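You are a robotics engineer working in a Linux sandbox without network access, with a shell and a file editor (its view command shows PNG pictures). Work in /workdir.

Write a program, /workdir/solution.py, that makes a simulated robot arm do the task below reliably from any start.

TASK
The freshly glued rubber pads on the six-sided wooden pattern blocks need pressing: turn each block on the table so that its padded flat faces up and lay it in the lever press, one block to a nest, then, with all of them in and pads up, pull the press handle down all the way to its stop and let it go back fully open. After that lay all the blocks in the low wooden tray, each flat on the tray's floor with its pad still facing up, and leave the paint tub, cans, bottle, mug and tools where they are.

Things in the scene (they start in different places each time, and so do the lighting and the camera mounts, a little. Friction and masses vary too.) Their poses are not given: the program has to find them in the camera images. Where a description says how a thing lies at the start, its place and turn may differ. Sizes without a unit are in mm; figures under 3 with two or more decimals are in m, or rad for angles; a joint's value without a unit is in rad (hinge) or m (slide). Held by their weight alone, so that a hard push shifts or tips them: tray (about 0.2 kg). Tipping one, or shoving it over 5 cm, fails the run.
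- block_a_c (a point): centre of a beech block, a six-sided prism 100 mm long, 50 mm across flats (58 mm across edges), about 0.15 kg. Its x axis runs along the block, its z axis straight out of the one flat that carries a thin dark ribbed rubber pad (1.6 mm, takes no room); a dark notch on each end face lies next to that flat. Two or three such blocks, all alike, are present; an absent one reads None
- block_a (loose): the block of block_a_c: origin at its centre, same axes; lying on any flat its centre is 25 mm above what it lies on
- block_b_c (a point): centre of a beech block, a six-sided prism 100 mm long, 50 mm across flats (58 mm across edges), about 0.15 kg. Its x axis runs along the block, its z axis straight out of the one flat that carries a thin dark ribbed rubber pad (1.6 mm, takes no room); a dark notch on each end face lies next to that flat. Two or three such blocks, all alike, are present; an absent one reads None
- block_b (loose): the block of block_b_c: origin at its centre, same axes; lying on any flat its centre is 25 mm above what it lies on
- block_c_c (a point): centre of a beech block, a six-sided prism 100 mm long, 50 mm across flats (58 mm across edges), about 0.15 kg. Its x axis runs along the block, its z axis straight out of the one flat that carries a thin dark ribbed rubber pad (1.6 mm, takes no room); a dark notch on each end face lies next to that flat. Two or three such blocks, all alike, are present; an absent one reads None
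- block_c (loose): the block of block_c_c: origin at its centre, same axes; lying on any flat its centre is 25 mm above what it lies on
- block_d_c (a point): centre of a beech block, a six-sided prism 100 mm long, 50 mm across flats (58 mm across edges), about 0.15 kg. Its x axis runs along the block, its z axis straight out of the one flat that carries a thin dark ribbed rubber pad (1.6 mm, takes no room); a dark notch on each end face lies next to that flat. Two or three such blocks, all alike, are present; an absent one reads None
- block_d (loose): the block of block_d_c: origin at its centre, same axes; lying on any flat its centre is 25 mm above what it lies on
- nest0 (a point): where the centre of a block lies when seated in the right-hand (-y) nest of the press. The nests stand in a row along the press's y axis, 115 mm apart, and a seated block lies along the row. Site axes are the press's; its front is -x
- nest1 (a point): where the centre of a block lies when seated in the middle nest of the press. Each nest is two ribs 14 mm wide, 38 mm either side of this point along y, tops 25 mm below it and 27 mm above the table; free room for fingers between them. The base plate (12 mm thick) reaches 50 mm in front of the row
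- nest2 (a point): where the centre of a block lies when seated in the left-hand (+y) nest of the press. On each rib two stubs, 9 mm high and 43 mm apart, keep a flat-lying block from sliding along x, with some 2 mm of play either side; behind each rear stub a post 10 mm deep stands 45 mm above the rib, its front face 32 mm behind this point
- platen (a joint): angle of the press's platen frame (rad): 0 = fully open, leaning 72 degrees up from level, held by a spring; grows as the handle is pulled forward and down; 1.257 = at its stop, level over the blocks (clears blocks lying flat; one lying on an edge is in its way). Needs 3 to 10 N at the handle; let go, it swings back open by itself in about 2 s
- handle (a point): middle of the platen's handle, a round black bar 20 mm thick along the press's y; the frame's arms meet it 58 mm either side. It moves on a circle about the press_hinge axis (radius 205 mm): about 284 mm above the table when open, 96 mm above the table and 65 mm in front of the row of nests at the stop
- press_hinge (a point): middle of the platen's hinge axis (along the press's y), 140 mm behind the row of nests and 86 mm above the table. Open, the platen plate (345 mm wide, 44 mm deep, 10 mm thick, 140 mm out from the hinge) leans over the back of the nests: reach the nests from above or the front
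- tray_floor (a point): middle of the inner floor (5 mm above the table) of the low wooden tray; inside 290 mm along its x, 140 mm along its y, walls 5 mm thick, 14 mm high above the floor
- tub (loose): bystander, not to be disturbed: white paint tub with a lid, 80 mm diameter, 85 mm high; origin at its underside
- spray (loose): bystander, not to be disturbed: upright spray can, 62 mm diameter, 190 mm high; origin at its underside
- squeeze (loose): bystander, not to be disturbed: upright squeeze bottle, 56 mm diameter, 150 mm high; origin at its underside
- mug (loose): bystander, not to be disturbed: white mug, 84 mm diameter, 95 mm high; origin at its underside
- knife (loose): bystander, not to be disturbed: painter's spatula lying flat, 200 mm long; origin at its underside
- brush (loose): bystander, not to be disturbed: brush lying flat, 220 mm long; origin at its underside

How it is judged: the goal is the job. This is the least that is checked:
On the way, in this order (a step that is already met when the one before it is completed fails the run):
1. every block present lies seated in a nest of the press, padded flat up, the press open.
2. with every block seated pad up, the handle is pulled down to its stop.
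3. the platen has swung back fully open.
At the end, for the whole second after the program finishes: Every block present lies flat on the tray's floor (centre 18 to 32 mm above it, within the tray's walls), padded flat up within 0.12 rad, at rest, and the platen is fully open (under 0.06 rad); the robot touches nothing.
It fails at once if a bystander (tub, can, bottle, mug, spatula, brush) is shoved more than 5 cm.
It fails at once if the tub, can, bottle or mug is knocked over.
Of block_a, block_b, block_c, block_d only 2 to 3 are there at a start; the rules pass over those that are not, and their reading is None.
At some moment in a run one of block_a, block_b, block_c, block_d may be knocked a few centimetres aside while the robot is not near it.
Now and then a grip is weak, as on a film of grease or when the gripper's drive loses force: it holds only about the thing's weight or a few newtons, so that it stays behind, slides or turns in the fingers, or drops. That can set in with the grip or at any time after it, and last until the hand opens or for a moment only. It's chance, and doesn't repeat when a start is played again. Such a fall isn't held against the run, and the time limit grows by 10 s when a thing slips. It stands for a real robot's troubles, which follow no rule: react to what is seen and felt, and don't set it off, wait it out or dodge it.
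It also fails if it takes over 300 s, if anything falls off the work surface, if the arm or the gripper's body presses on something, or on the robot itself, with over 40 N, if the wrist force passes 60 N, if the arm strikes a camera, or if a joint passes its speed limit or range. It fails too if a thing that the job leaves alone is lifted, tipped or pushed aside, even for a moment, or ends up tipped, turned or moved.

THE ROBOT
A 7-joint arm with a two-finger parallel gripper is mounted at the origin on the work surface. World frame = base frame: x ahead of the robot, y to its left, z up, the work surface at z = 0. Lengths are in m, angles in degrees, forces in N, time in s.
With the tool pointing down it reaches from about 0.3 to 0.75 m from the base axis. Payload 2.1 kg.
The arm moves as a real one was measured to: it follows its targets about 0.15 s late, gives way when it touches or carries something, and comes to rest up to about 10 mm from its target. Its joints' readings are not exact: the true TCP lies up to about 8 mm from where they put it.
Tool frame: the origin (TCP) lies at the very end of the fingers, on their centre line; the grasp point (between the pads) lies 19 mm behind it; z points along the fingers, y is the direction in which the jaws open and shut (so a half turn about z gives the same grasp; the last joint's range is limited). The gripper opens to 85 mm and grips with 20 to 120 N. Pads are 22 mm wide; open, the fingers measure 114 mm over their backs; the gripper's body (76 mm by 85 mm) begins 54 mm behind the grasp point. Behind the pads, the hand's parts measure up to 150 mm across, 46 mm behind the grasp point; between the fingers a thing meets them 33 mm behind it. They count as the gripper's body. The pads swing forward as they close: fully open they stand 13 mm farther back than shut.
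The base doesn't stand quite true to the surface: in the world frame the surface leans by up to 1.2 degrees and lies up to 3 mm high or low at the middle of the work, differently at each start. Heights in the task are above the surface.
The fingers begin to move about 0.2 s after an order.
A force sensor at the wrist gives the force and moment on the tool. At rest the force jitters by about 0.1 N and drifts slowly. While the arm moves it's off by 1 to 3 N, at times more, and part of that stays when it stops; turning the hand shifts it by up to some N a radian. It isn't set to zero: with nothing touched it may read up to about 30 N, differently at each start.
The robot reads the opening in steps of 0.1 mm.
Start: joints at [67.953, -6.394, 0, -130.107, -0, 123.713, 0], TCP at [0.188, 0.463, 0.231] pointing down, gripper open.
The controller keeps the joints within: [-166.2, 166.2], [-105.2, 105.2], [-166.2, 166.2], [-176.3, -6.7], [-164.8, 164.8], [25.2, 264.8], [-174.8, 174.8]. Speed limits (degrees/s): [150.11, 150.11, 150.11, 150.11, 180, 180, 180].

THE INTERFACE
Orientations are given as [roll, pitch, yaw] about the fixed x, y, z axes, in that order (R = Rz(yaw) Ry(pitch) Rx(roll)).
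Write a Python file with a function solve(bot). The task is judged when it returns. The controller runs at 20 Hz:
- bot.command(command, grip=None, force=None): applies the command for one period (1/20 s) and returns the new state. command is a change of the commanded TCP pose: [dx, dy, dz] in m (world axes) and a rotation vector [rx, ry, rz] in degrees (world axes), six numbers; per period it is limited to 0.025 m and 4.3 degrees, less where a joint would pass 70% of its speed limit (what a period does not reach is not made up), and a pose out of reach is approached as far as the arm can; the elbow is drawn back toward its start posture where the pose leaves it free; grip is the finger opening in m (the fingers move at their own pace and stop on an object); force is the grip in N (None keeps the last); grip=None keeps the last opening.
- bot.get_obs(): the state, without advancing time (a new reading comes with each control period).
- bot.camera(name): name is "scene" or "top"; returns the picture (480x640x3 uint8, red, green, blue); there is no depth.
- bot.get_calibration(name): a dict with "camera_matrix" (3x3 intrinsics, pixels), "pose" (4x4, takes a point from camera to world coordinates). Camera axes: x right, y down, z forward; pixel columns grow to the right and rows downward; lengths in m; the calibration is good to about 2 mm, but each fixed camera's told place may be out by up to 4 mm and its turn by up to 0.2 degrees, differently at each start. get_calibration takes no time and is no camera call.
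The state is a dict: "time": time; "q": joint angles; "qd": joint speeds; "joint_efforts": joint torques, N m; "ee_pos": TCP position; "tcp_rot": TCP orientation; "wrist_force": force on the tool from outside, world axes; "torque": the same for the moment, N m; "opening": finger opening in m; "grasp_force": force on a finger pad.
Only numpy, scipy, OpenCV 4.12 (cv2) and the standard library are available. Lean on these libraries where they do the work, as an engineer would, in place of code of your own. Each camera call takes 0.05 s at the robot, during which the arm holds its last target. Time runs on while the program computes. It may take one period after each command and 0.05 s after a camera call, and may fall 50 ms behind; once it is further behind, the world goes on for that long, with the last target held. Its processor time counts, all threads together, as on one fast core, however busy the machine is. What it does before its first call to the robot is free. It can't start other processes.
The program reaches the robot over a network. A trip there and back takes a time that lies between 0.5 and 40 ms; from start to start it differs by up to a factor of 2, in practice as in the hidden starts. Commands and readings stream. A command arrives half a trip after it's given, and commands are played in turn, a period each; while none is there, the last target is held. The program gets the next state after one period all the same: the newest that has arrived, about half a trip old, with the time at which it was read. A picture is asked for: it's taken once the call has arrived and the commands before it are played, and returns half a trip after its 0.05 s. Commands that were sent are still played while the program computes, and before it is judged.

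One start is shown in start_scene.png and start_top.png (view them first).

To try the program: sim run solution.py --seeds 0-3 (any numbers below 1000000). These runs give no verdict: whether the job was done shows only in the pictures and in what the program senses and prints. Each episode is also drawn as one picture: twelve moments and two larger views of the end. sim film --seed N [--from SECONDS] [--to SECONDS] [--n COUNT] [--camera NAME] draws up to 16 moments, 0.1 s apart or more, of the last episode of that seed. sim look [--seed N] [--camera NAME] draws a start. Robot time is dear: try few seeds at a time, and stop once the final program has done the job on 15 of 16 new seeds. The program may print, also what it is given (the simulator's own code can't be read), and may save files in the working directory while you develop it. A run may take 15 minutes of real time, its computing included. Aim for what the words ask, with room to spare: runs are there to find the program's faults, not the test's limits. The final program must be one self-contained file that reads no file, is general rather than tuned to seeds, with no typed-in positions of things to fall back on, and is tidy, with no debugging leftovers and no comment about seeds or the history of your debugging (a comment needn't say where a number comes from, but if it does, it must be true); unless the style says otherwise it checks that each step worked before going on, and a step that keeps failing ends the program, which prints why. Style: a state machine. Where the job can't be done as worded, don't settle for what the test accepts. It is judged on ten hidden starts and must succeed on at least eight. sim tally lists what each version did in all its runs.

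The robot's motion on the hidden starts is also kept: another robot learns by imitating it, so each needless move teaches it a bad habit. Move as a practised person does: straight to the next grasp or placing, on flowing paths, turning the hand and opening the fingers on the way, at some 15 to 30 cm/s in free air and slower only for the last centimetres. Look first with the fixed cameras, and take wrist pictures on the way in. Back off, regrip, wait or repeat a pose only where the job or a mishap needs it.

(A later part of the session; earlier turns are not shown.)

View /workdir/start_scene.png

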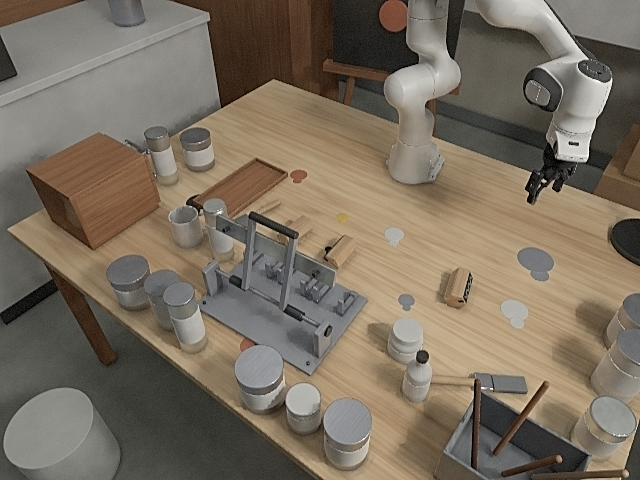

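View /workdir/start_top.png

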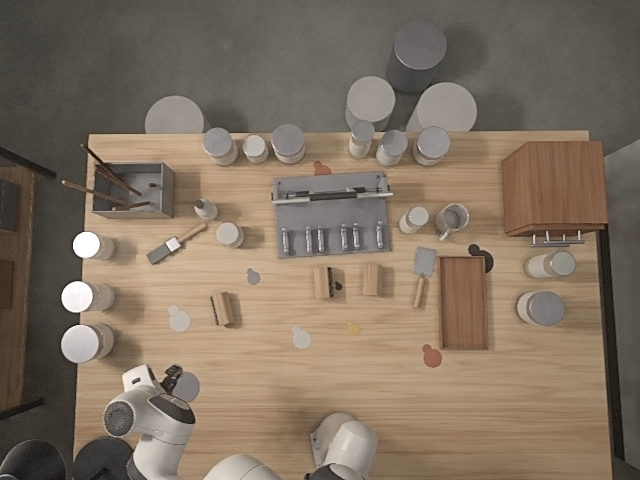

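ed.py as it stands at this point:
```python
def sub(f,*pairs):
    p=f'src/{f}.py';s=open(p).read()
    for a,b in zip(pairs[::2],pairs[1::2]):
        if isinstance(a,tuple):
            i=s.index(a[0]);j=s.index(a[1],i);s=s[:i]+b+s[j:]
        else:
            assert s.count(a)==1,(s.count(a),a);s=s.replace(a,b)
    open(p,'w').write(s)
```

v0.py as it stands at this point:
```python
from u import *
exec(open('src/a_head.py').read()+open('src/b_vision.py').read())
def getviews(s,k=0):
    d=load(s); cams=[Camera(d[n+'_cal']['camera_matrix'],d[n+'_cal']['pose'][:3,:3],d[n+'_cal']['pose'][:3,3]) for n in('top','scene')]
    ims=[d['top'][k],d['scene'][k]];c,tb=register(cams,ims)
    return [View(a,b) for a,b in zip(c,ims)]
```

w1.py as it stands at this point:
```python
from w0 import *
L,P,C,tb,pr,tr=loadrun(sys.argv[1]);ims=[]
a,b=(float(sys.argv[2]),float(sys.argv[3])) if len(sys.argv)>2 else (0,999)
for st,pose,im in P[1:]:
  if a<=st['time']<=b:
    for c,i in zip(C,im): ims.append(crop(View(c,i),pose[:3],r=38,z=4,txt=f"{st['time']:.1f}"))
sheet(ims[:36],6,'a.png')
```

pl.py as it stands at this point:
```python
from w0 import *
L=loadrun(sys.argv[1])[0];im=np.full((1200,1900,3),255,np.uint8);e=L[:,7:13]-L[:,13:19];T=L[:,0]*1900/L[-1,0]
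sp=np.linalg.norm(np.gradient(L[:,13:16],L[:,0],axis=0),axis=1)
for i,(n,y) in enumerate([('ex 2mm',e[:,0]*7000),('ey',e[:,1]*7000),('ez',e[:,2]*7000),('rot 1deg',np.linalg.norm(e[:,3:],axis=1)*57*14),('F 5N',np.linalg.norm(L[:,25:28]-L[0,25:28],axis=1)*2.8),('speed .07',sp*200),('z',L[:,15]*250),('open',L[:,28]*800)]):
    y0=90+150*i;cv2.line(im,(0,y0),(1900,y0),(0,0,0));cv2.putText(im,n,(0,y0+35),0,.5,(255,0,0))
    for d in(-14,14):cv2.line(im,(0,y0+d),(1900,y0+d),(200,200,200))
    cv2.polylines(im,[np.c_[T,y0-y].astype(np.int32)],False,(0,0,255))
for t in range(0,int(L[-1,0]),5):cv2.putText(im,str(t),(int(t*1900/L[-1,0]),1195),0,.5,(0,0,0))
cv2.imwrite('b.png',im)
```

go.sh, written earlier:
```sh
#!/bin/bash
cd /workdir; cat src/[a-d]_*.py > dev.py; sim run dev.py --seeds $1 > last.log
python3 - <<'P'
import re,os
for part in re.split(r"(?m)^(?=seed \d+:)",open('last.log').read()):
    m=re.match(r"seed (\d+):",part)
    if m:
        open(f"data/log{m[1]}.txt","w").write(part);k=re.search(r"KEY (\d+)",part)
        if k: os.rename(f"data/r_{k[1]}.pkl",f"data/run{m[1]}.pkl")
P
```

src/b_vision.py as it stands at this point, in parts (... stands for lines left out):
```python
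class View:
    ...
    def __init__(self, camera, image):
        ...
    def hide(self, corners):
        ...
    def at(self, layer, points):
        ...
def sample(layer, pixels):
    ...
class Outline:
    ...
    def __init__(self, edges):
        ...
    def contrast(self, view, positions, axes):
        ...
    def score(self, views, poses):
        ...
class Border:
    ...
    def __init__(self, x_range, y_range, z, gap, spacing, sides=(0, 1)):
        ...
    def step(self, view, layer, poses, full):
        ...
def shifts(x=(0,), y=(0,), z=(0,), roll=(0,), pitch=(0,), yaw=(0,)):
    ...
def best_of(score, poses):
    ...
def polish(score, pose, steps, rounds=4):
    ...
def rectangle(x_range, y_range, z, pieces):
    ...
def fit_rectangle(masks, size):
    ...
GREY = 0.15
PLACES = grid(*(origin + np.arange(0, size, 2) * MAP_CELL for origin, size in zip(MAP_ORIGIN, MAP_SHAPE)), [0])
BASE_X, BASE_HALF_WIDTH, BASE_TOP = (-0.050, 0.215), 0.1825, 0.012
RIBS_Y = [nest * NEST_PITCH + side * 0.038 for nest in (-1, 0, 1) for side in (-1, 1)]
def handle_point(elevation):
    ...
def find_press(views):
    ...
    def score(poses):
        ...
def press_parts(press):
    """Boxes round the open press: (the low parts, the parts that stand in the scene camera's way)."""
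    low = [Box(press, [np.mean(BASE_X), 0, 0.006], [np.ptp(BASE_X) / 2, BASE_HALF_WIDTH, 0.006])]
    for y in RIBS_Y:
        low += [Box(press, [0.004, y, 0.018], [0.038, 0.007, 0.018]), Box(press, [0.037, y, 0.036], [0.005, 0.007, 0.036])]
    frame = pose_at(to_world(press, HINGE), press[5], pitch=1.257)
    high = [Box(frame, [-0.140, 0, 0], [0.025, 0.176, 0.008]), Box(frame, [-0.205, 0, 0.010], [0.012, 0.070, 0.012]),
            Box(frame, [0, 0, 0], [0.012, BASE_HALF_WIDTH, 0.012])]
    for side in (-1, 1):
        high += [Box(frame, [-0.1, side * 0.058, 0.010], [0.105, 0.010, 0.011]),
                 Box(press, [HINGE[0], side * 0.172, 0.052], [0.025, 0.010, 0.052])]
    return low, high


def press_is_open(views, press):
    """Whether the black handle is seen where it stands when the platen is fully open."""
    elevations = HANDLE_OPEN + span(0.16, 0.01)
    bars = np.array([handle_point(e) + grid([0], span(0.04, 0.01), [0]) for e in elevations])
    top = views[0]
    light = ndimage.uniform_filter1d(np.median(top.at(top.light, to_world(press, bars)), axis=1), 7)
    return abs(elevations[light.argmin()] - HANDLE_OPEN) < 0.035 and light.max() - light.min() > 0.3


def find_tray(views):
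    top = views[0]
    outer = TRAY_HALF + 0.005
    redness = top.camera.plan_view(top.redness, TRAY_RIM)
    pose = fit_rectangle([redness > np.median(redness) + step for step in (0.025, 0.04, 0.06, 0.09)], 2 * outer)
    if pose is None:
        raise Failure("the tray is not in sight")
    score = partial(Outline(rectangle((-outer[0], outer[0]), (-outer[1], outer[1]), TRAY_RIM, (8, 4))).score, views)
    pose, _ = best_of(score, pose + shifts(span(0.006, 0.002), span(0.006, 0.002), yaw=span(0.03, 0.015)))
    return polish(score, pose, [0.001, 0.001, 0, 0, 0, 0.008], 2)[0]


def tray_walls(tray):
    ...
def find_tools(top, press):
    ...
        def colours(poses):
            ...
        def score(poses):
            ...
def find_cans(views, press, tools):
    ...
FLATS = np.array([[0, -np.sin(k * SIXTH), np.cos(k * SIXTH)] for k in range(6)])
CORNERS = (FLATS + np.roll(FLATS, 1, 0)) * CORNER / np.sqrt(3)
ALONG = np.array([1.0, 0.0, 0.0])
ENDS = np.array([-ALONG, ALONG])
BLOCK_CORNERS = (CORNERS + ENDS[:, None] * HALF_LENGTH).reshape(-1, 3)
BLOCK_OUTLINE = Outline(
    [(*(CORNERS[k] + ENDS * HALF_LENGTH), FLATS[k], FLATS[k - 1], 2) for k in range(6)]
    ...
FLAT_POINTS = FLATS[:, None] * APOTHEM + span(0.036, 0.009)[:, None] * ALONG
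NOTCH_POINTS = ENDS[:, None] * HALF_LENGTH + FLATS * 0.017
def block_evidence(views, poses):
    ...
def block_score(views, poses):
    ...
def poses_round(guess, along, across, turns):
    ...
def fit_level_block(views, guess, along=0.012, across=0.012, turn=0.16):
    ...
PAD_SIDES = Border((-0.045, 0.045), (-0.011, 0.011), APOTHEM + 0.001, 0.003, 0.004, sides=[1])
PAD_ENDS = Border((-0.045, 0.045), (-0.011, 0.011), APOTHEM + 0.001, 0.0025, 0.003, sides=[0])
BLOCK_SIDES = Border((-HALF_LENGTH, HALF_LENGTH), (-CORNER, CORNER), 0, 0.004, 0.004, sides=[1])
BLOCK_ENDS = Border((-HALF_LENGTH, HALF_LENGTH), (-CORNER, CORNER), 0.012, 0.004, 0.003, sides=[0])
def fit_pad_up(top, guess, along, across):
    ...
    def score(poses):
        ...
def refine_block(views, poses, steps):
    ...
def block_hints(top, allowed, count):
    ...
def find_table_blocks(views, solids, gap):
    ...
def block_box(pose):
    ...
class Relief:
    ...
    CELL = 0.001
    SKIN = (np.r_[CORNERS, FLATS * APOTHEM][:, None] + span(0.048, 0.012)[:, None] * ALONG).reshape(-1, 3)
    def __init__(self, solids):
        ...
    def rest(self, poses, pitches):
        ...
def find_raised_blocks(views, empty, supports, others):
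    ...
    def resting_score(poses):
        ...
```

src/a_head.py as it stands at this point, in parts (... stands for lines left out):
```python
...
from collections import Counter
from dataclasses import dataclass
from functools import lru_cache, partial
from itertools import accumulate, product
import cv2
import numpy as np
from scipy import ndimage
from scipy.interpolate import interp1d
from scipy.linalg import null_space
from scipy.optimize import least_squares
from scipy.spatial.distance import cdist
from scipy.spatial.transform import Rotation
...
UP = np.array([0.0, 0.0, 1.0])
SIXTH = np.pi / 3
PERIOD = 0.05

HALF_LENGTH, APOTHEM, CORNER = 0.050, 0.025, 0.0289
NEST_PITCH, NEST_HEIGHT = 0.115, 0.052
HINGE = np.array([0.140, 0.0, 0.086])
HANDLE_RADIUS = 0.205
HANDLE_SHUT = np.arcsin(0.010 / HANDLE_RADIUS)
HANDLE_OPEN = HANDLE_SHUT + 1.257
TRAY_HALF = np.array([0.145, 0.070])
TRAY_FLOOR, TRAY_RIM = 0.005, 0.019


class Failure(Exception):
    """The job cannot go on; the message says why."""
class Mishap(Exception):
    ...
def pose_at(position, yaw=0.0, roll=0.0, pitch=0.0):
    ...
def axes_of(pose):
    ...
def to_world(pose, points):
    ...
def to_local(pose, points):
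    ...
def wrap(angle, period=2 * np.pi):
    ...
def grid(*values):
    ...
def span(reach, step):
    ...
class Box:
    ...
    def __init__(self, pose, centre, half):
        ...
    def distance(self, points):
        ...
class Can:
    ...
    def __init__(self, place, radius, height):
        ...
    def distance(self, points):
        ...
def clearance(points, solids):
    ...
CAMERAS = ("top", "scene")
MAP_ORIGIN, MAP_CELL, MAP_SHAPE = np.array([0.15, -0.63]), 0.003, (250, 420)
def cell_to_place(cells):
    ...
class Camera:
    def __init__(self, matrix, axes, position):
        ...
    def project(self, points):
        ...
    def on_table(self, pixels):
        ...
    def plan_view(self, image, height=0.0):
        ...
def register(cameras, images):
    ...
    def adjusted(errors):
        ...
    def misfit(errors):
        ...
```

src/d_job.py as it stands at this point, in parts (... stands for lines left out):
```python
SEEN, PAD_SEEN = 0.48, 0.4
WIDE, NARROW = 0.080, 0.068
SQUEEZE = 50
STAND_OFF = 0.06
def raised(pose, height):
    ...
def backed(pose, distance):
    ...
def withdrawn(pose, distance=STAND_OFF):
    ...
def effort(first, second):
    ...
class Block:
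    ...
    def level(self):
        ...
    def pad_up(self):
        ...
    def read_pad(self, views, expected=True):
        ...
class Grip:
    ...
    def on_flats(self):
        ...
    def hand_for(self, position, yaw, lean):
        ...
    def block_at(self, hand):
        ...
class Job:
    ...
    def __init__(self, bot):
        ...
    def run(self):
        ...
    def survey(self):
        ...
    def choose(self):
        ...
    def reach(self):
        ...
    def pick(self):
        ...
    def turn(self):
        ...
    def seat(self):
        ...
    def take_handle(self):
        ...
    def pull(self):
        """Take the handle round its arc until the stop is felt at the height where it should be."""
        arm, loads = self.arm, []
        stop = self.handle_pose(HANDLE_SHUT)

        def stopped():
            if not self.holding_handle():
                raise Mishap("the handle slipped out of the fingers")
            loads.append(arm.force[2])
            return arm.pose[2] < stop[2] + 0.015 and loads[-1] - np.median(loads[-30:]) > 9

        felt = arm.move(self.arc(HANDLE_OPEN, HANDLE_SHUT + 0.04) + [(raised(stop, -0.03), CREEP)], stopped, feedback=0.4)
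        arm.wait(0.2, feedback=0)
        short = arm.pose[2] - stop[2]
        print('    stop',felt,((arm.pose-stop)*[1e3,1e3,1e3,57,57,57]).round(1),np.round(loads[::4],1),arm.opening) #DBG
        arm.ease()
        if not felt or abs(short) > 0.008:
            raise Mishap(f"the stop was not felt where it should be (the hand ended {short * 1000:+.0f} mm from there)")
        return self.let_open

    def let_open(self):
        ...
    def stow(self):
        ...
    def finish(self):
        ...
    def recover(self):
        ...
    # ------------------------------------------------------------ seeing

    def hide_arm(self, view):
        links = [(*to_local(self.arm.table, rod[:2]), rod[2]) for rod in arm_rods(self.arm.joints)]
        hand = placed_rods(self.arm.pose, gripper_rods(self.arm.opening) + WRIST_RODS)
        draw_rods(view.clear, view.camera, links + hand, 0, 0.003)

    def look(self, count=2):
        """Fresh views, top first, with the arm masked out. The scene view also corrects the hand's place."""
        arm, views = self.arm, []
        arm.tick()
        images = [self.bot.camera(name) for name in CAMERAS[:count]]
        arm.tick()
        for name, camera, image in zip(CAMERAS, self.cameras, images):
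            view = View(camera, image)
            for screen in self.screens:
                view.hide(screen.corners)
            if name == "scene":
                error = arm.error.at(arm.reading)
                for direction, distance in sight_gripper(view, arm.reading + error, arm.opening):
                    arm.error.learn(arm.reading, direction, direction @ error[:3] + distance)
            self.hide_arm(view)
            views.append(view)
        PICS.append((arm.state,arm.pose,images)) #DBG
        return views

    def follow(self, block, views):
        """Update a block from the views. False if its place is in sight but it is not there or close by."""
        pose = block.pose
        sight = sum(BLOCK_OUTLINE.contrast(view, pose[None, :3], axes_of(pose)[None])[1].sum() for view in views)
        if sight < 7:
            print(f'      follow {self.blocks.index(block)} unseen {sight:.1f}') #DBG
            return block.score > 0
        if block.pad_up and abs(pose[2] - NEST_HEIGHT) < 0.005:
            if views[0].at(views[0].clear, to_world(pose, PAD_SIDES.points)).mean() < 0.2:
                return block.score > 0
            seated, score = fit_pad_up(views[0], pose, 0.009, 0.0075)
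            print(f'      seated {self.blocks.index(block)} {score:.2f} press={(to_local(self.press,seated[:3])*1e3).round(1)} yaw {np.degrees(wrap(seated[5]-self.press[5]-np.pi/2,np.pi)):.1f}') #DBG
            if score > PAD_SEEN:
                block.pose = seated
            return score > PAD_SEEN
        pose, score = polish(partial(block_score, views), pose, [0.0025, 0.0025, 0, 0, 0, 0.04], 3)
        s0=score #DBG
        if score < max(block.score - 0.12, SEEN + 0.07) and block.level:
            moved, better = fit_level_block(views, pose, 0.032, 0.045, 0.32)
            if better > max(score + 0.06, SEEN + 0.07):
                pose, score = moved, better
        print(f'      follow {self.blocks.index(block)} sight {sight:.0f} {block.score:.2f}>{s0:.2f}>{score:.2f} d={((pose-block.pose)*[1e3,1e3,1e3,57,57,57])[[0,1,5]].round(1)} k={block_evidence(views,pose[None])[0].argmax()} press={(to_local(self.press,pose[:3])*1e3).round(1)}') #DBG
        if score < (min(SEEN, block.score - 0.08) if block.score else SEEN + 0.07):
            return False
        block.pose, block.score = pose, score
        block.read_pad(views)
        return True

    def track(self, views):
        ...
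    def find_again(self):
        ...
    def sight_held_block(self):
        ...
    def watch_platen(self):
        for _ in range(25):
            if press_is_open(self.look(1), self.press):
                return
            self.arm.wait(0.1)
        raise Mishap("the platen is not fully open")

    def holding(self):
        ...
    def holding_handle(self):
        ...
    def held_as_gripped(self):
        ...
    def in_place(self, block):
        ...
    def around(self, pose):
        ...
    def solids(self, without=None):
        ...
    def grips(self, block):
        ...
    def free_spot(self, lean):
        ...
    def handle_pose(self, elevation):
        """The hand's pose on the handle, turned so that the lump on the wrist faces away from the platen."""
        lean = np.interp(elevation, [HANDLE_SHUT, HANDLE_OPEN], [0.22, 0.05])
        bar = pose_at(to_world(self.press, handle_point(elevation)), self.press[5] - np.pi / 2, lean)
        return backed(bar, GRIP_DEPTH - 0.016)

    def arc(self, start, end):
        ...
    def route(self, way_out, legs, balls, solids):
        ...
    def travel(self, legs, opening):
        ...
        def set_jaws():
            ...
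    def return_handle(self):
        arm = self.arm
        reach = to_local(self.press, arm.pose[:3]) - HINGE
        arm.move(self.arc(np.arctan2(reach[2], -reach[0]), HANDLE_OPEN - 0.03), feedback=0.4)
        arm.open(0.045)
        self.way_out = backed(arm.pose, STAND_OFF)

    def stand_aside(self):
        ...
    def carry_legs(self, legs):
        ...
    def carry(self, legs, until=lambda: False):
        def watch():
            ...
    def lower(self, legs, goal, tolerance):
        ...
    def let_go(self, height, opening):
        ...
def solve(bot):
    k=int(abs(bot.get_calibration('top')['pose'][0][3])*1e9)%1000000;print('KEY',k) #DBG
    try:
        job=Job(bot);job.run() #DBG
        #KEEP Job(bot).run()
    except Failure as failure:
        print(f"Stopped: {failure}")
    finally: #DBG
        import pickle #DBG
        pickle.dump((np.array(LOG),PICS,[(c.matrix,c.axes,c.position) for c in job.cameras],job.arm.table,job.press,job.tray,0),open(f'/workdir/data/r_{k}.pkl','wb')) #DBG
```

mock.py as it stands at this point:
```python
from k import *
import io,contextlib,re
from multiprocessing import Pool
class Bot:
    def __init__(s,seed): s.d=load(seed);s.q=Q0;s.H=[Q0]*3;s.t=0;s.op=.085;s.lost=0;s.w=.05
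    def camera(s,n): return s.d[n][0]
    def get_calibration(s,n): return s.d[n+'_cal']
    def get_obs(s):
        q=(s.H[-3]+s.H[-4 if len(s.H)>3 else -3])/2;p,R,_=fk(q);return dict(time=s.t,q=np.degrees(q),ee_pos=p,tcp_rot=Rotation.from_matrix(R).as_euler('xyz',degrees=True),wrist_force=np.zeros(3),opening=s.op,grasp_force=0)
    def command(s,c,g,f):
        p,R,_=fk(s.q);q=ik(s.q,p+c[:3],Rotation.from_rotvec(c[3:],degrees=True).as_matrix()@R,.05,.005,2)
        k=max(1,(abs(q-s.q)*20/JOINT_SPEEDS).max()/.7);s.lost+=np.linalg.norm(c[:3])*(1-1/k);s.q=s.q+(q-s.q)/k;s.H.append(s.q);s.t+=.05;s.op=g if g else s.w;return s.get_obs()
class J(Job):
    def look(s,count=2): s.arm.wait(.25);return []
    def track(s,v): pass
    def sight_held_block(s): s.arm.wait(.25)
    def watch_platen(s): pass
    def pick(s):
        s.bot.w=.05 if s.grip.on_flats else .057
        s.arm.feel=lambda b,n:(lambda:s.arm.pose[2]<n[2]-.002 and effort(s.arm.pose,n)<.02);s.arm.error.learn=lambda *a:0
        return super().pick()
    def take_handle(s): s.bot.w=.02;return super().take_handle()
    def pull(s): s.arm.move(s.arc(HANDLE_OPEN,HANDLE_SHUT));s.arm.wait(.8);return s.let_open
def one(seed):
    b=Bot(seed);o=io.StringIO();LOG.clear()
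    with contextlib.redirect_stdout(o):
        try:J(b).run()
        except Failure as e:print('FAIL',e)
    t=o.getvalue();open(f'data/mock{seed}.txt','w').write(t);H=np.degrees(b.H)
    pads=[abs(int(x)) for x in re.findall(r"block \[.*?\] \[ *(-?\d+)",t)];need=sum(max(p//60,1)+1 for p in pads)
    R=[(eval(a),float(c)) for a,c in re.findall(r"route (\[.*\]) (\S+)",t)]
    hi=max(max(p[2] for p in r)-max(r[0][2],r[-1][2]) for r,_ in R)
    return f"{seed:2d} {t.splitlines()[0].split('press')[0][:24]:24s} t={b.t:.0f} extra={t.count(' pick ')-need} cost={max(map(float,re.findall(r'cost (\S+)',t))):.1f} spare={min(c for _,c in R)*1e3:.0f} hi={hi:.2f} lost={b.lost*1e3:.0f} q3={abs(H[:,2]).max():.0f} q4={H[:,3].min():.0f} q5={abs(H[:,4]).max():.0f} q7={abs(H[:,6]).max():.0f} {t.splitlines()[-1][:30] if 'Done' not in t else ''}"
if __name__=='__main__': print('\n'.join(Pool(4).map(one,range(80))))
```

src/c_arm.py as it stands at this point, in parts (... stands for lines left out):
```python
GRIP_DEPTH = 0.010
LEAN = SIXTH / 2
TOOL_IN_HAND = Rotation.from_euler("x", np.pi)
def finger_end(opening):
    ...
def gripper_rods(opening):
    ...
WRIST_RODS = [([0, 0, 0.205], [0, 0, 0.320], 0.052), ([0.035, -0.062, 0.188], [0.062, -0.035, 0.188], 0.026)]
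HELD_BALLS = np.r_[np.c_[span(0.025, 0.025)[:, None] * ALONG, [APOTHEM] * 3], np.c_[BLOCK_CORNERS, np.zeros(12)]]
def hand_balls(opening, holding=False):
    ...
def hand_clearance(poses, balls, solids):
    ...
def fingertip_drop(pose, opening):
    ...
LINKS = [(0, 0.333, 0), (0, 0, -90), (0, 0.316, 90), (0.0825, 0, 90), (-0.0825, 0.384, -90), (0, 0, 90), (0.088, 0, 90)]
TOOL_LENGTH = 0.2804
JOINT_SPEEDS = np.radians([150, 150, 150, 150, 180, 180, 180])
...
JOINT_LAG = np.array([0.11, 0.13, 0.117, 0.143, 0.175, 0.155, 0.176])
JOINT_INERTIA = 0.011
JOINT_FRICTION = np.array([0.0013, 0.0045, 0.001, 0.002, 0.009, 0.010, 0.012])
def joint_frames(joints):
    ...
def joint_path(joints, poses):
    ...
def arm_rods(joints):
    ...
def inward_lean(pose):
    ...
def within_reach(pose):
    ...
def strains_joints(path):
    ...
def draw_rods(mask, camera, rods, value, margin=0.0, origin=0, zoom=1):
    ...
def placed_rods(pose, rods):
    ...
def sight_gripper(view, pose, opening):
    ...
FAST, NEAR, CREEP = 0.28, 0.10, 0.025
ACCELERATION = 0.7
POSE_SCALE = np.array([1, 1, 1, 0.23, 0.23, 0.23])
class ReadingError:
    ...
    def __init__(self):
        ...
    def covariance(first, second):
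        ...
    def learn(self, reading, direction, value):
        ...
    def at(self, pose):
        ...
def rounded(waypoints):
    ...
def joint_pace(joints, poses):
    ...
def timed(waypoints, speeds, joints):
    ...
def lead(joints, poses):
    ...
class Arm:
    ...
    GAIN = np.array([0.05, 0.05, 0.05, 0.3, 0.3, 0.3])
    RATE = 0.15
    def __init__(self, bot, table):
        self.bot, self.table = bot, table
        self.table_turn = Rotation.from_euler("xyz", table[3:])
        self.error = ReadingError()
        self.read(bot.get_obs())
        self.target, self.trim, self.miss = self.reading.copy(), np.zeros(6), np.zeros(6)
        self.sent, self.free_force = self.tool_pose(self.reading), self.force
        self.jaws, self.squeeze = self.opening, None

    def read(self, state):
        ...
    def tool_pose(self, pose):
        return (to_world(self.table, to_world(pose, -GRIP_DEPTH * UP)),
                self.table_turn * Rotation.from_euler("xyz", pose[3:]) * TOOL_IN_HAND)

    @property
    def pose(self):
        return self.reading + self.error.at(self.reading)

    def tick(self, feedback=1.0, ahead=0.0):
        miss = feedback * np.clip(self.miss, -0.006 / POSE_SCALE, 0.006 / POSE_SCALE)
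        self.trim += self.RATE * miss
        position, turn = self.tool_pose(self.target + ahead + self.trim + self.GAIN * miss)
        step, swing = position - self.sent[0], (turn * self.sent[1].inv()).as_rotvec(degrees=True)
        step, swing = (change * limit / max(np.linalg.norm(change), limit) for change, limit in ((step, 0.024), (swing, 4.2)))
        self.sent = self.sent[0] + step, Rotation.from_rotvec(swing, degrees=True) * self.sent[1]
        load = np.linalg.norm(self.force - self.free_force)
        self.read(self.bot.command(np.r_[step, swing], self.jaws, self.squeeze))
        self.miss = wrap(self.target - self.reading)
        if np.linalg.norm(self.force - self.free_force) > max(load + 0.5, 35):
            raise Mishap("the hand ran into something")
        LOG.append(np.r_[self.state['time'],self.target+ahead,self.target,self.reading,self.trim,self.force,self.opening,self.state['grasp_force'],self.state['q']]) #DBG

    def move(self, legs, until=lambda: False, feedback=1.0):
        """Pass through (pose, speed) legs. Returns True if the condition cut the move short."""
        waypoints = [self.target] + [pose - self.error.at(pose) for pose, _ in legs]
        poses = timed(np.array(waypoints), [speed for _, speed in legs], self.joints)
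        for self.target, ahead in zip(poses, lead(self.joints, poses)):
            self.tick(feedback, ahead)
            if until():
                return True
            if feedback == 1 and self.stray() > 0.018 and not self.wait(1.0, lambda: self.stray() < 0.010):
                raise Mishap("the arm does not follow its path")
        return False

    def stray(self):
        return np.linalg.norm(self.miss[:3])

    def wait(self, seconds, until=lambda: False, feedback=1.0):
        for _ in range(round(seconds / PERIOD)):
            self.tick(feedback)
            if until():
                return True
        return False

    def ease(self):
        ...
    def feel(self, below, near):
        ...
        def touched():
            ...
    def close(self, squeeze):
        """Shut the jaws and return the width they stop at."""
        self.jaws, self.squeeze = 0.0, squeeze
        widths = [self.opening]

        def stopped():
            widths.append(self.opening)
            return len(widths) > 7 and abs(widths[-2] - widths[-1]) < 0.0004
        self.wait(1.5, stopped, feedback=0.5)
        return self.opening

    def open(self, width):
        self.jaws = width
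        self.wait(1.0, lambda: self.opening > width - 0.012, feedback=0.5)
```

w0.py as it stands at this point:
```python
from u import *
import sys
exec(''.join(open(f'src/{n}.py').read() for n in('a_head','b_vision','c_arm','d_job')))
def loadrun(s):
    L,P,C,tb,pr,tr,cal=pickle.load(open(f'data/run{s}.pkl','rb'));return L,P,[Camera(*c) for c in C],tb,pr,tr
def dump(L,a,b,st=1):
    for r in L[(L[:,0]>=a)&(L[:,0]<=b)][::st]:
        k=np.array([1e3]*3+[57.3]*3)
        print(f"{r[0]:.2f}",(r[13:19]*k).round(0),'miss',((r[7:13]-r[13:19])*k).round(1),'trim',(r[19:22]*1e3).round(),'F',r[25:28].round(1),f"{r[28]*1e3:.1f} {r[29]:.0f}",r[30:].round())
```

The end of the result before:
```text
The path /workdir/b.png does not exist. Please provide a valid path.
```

```bash
cd /workdir; wc -l src/*; python3 - <<'E'
from ed import sub
sub('b_vision',("def press_is_open","def find_tray"),'''def box_edges(centre, half, axis, pieces):
    """The four edges of a box that run along one of its axes."""
    along, first, second = np.roll(np.eye(3), -axis, 0)
    return [(*(centre + (a * first + b * second + end * along) * half for end in (-1, 1)), a * first, b * second, pieces)
            for a, b in product((-1, 1), repeat=2)]


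PLATEN = Outline([edge for axis, pieces in ((0, 2), (1, 14))
                  for edge in box_edges([-0.140, 0, 0], [0.022, 0.1725, 0.005], axis, pieces)])


def platen_angle(views, press):
    """The platen's angle from fully open, by the edges of its plate."""
    frames = pose_at(to_world(press, HINGE), press[5]) + shifts(pitch=np.arange(-0.1, PLATEN_TRAVEL + 0.1, 0.004))
    return PLATEN_TRAVEL - best_of(partial(PLATEN.score, views), frames)[0][4]


''',"pitch=1.257","pitch=PLATEN_TRAVEL")
sub('a_head',"HANDLE_RADIUS = 0.205","HANDLE_RADIUS, PLATEN_TRAVEL = 0.205, 1.257","HANDLE_SHUT + 1.257","HANDLE_SHUT + PLATEN_TRAVEL")
sub('d_job',"    def look(self, count=2):","    def look(self, count=2, mask_press=True):","            for screen in self.screens:\n                view.hide(screen.corners)\n            if name == \"scene\":","            for screen in self.screens if mask_press else []:\n                view.hide(screen.corners)\n            if name == \"scene\" and mask_press:",
("    def watch_platen","        raise Mishap(\"the platen"),'''    def platen(self):
        angle = platen_angle(self.look(mask_press=False), self.press)
        print('    platen',round(angle,3)) #DBG
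        return angle

    def watch_platen(self):
        for _ in range(12):
            if self.platen() < 0.04:
                return
''',
("        arm.wait(0.2, feedback=0)","        return self.let_open"),'''        arm.feedback = 0
        angle = self.platen()
        print('    stop',felt,((arm.pose-stop)*[1e3,1e3,1e3,57,57,57]).round(1),np.round(loads[::4],1),arm.opening) #DBG
        arm.ease()
        if not felt or angle < PLATEN_TRAVEL - 0.03:
            raise Mishap(f"the stop was not reached (the platen came down {angle:.2f} rad)")
''',
"until the stop is felt at the height where it should be","until the stop is felt and the platen is seen level",
"        felt = arm.move(self.arc","        arm.feedback = 0.4\n        felt = arm.move(self.arc",", stopped, feedback=0.4)",", stopped)",
"        arm.move(self.arc(np.arctan2(reach[2], -reach[0]), HANDLE_OPEN - 0.03), feedback=0.4)\n","        arm.feedback = 0.4\n        arm.move(self.arc(np.arctan2(reach[2], -reach[0]), HANDLE_OPEN - 0.02))\n",
"        return backed(bar, GRIP_DEPTH - 0.016)","        depth = np.interp(elevation, [HANDLE_SHUT, HANDLE_OPEN], [0.021, 0.015])  # the bar rolls along the pads\n        return backed(bar, GRIP_DEPTH - depth)",
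'''        if sight < 7:
            print(f'      follow {self.blocks.index(block)} unseen {sight:.1f}') #DBG
            return block.score > 0
''','',
'''        sight = sum(BLOCK_OUTLINE.contrast(view, pose[None, :3], axes_of(pose)[None])[1].sum() for view in views)
''','',
'''        pose, score = polish(partial(block_score''','''        sight = sum(BLOCK_OUTLINE.contrast(view, pose[None, :3], axes_of(pose)[None])[1].sum() for view in views)
        if sight < 8:
            print(f'      follow {self.blocks.index(block)} unseen {sight:.1f}') #DBG
            return block.score > 0
        pose, score = polish(partial(block_score''',
"pickle.dump((np.array(LOG),PICS,","pickle.dump((np.array(LOG),[(a,b,[cv2.imencode('.png',i)[1] for i in c]) for a,b,c in PICS[:50]],")
sub('c_arm',"def tick(self, feedback=1.0, ahead=0.0):\n        miss = feedback *","def tick(self, ahead=0.0):\n        miss = self.feedback *","legs, until=lambda: False, feedback=1.0","legs, until=lambda: False","self.tick(feedback, ahead)","self.tick(ahead)","if feedback == 1","if self.feedback == 1","seconds, until=lambda: False, feedback=1.0","seconds, until=lambda: False","self.tick(feedback)","self.tick()",
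"        self.jaws, self.squeeze = self.opening, None\n","        self.jaws, self.squeeze, self.feedback = self.opening, None, 1.0\n",
"        self.wait(1.5, stopped, feedback=0.5)\n","        self.wait(1.5, stopped)\n","        self.jaws = width\n","        self.jaws, self.feedback = width, 1.0\n",", feedback=0.5)",")")
E
sed -i "s/;return L,P,/;P=[(a,b,[cv2.imdecode(i,1) if i.ndim<3 else i for i in c]) for a,b,c in P];return L,P,/" w0.py
python3 - <<'E'
from v0 import *
X=[]
for s in range(0,80,2):
    V=getviews(s);p=find_press(V);X.append([platen_angle(v,p) for v in(V,V[:1],V[1:])])
print(np.percentile(X,[0,10,50,90,100],axis=0).round(3))
E
./go.sh 1; tail -42 last.log | cut -c1-170; head -2 last.log; python3 w1.py 1 26 99; python3 pl.py 1
```

View /workdir/b.png

View /workdir/a.png

```text
  184 src/a_head.py
  425 src/b_vision.py
  341 src/c_arm.py
  591 src/d_job.py
 1541 total
[[-0.011 -0.011 -0.027]
 [-0.011 -0.011 -0.015]
 [-0.003 -0.003 -0.003]
 [ 0.005  0.001  0.013]
 [ 0.013  0.009  0.025]]
        route [[0.4, -0.358, 0.033], [0.4, -0.358, 0.068], [0.382, -0.345, 0.077], [0.304, -0.286, 0.077], [0.28, -0.268, 0.032]] 0.0024
        lowered True [-2.2  3.1 10.1  0.2 -0.5 -0.1] 0.055594000000000005
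          learn [-0.54  0.82 -0.19] 10.3 was 3.4
          learn [-0.58 -0.19  0.79] -1.7 was -0.6
          follow 0 sight 9 0.48>0.50>0.71 d=[-2.7 13.9 -2.2] k=0 press=[-324.5 -289.4   25. ]
          follow 1 sight 29 0.79>0.78>0.78 d=[ 0.9  0.  -0.8] k=0 press=[ -32.4 -415.4   30. ]
     63.76 choose q=[ -36.    4.   -7. -158.   -0.  162.   30.] trim=[ 1. -3.  0. -0. -4.  8.]
        grip [ 0.275 -0.251  0.015] [  0.   0. -75.] 0.08 pad 0 cost -0.82
     63.76 pick q=[ -36.    4.   -7. -158.   -0.  162.   30.] trim=[ 1. -3.  0. -0. -4.  8.]
        before close [-2.8  3.6  1.8 -0.3  0.7  0.1]
        closed 0.055727000000000006 52.52239635185106 [-1.1  0.7  1.1 -0.   0.   0.2]
     65.35 stow q=[ -37.    5.   -5. -159.   -0.  163.   33.] trim=[  2.  -5.  -3.   3. -16.  -1.]
        route [[0.274, -0.251, 0.016], [0.274, -0.251, 0.051], [0.306, -0.267, 0.071], [0.444, -0.336, 0.071], [0.487, -0.357, 0.061]] 0.004
    68.2 s, stow: the hand ran into something
     68.25 recover q=[ -36.   33.   -0. -110.   -0.  140.   54.] trim=[ 12.  -6.  -5.  -8.  14. -20.]
     68.25 turn q=[ -36.   33.   -0. -110.   -0.  140.   54.] trim=[ 12.  -6.  -5.  -8.  14. -20.]
        route [[0.491, -0.359, 0.024], [0.491, -0.359, 0.059], [0.428, -0.307, 0.077], [0.329, -0.212, 0.077], [0.341, -0.209, 0.032]] 0.004
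        lowered True [0.8 0.5 0.1 0.2 0.3 0.3] 0.055727000000000006
          learn [-0.52  0.83 -0.2 ] 9.6 was 9.1
          learn [-0.61 -0.2   0.77] 0.1 was -0.7
          follow 0 unseen 7.1
          follow 1 sight 29 0.78>0.78>0.78 d=[0. 0. 0.] k=0 press=[ -32.4 -415.4   30. ]
     71.15 choose q=[ -34.    8.    2. -153.   -2.  161.   30.] trim=[  6.  -4.  -3.   0. -14. -10.]
        grip [ 0.342 -0.208  0.015] [  0.   0. -60.] 0.08 pad 0 cost -0.84
     71.15 pick q=[ -34.    8.    2. -153.   -2.  161.   30.] trim=[  6.  -4.  -3.   0. -14. -10.]
        before close [ 0.2 -0.5  1.7 -0.1  0.  -0.1]
        closed 0.055727000000000006 52.63146717365558 [-0.9  0.4  1.6 -0.1  0.1 -0. ]
     72.60 stow q=[ -33.    8.    2. -153.   -2.  161.   30.] trim=[  3.  -2.  -1.   3. -17.  -6.]
        route [[0.341, -0.208, 0.017], [0.341, -0.208, 0.052], [0.363, -0.23, 0.072], [0.458, -0.327, 0.072], [0.487, -0.357, 0.062]] 0.004
        lowered True [ 0.4 -1.4  1.8 -0.5  0.2 -0.2] 0.055727000000000006
          follow 0 unseen 4.1
          follow 1 sight 22 0.78>0.78>0.78 d=[-0.6 -2.5  0. ] k=0 press=[ -33.2 -417.8   30. ]
     75.30 choose q=[ -34.   32.   -3. -112.    2.  142.   53.] trim=[ 5. -3.  0. 23. -1. -4.]
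     75.30 finish q=[ -34.   32.   -3. -112.    2.  142.   53.] trim=[ 5. -3.  0. 23. -1. -4.]
          learn [-0.64  0.73 -0.23] 9.7 was 9.8
          learn [-0.56 -0.23  0.79] -6.6 was -2.4
          follow 0 sight 12 0.48>0.91>0.91 d=[ 0.  -4.9  4.5] k=0 press=[-120.2 -415.2   30. ]
          follow 1 sight 23 0.78>0.79>0.79 d=[ 0.  -0.6  1.4] k=0 press=[ -33.2 -418.4   30. ]
        platen 0.005
    Done: 2 blocks pressed and lying pad up in the tray.
seed 1 drawn, picture: /workdir/pics/film_88_1.png
1 run
seed 1: ran (78.89 s, 1.43 s of it while the program computed)
  peaks (forces smoothed over 0.04 s; joint_speed as a share of its limit): {'wrist_N': 33.29, 'joint_speed': 0.54}
```

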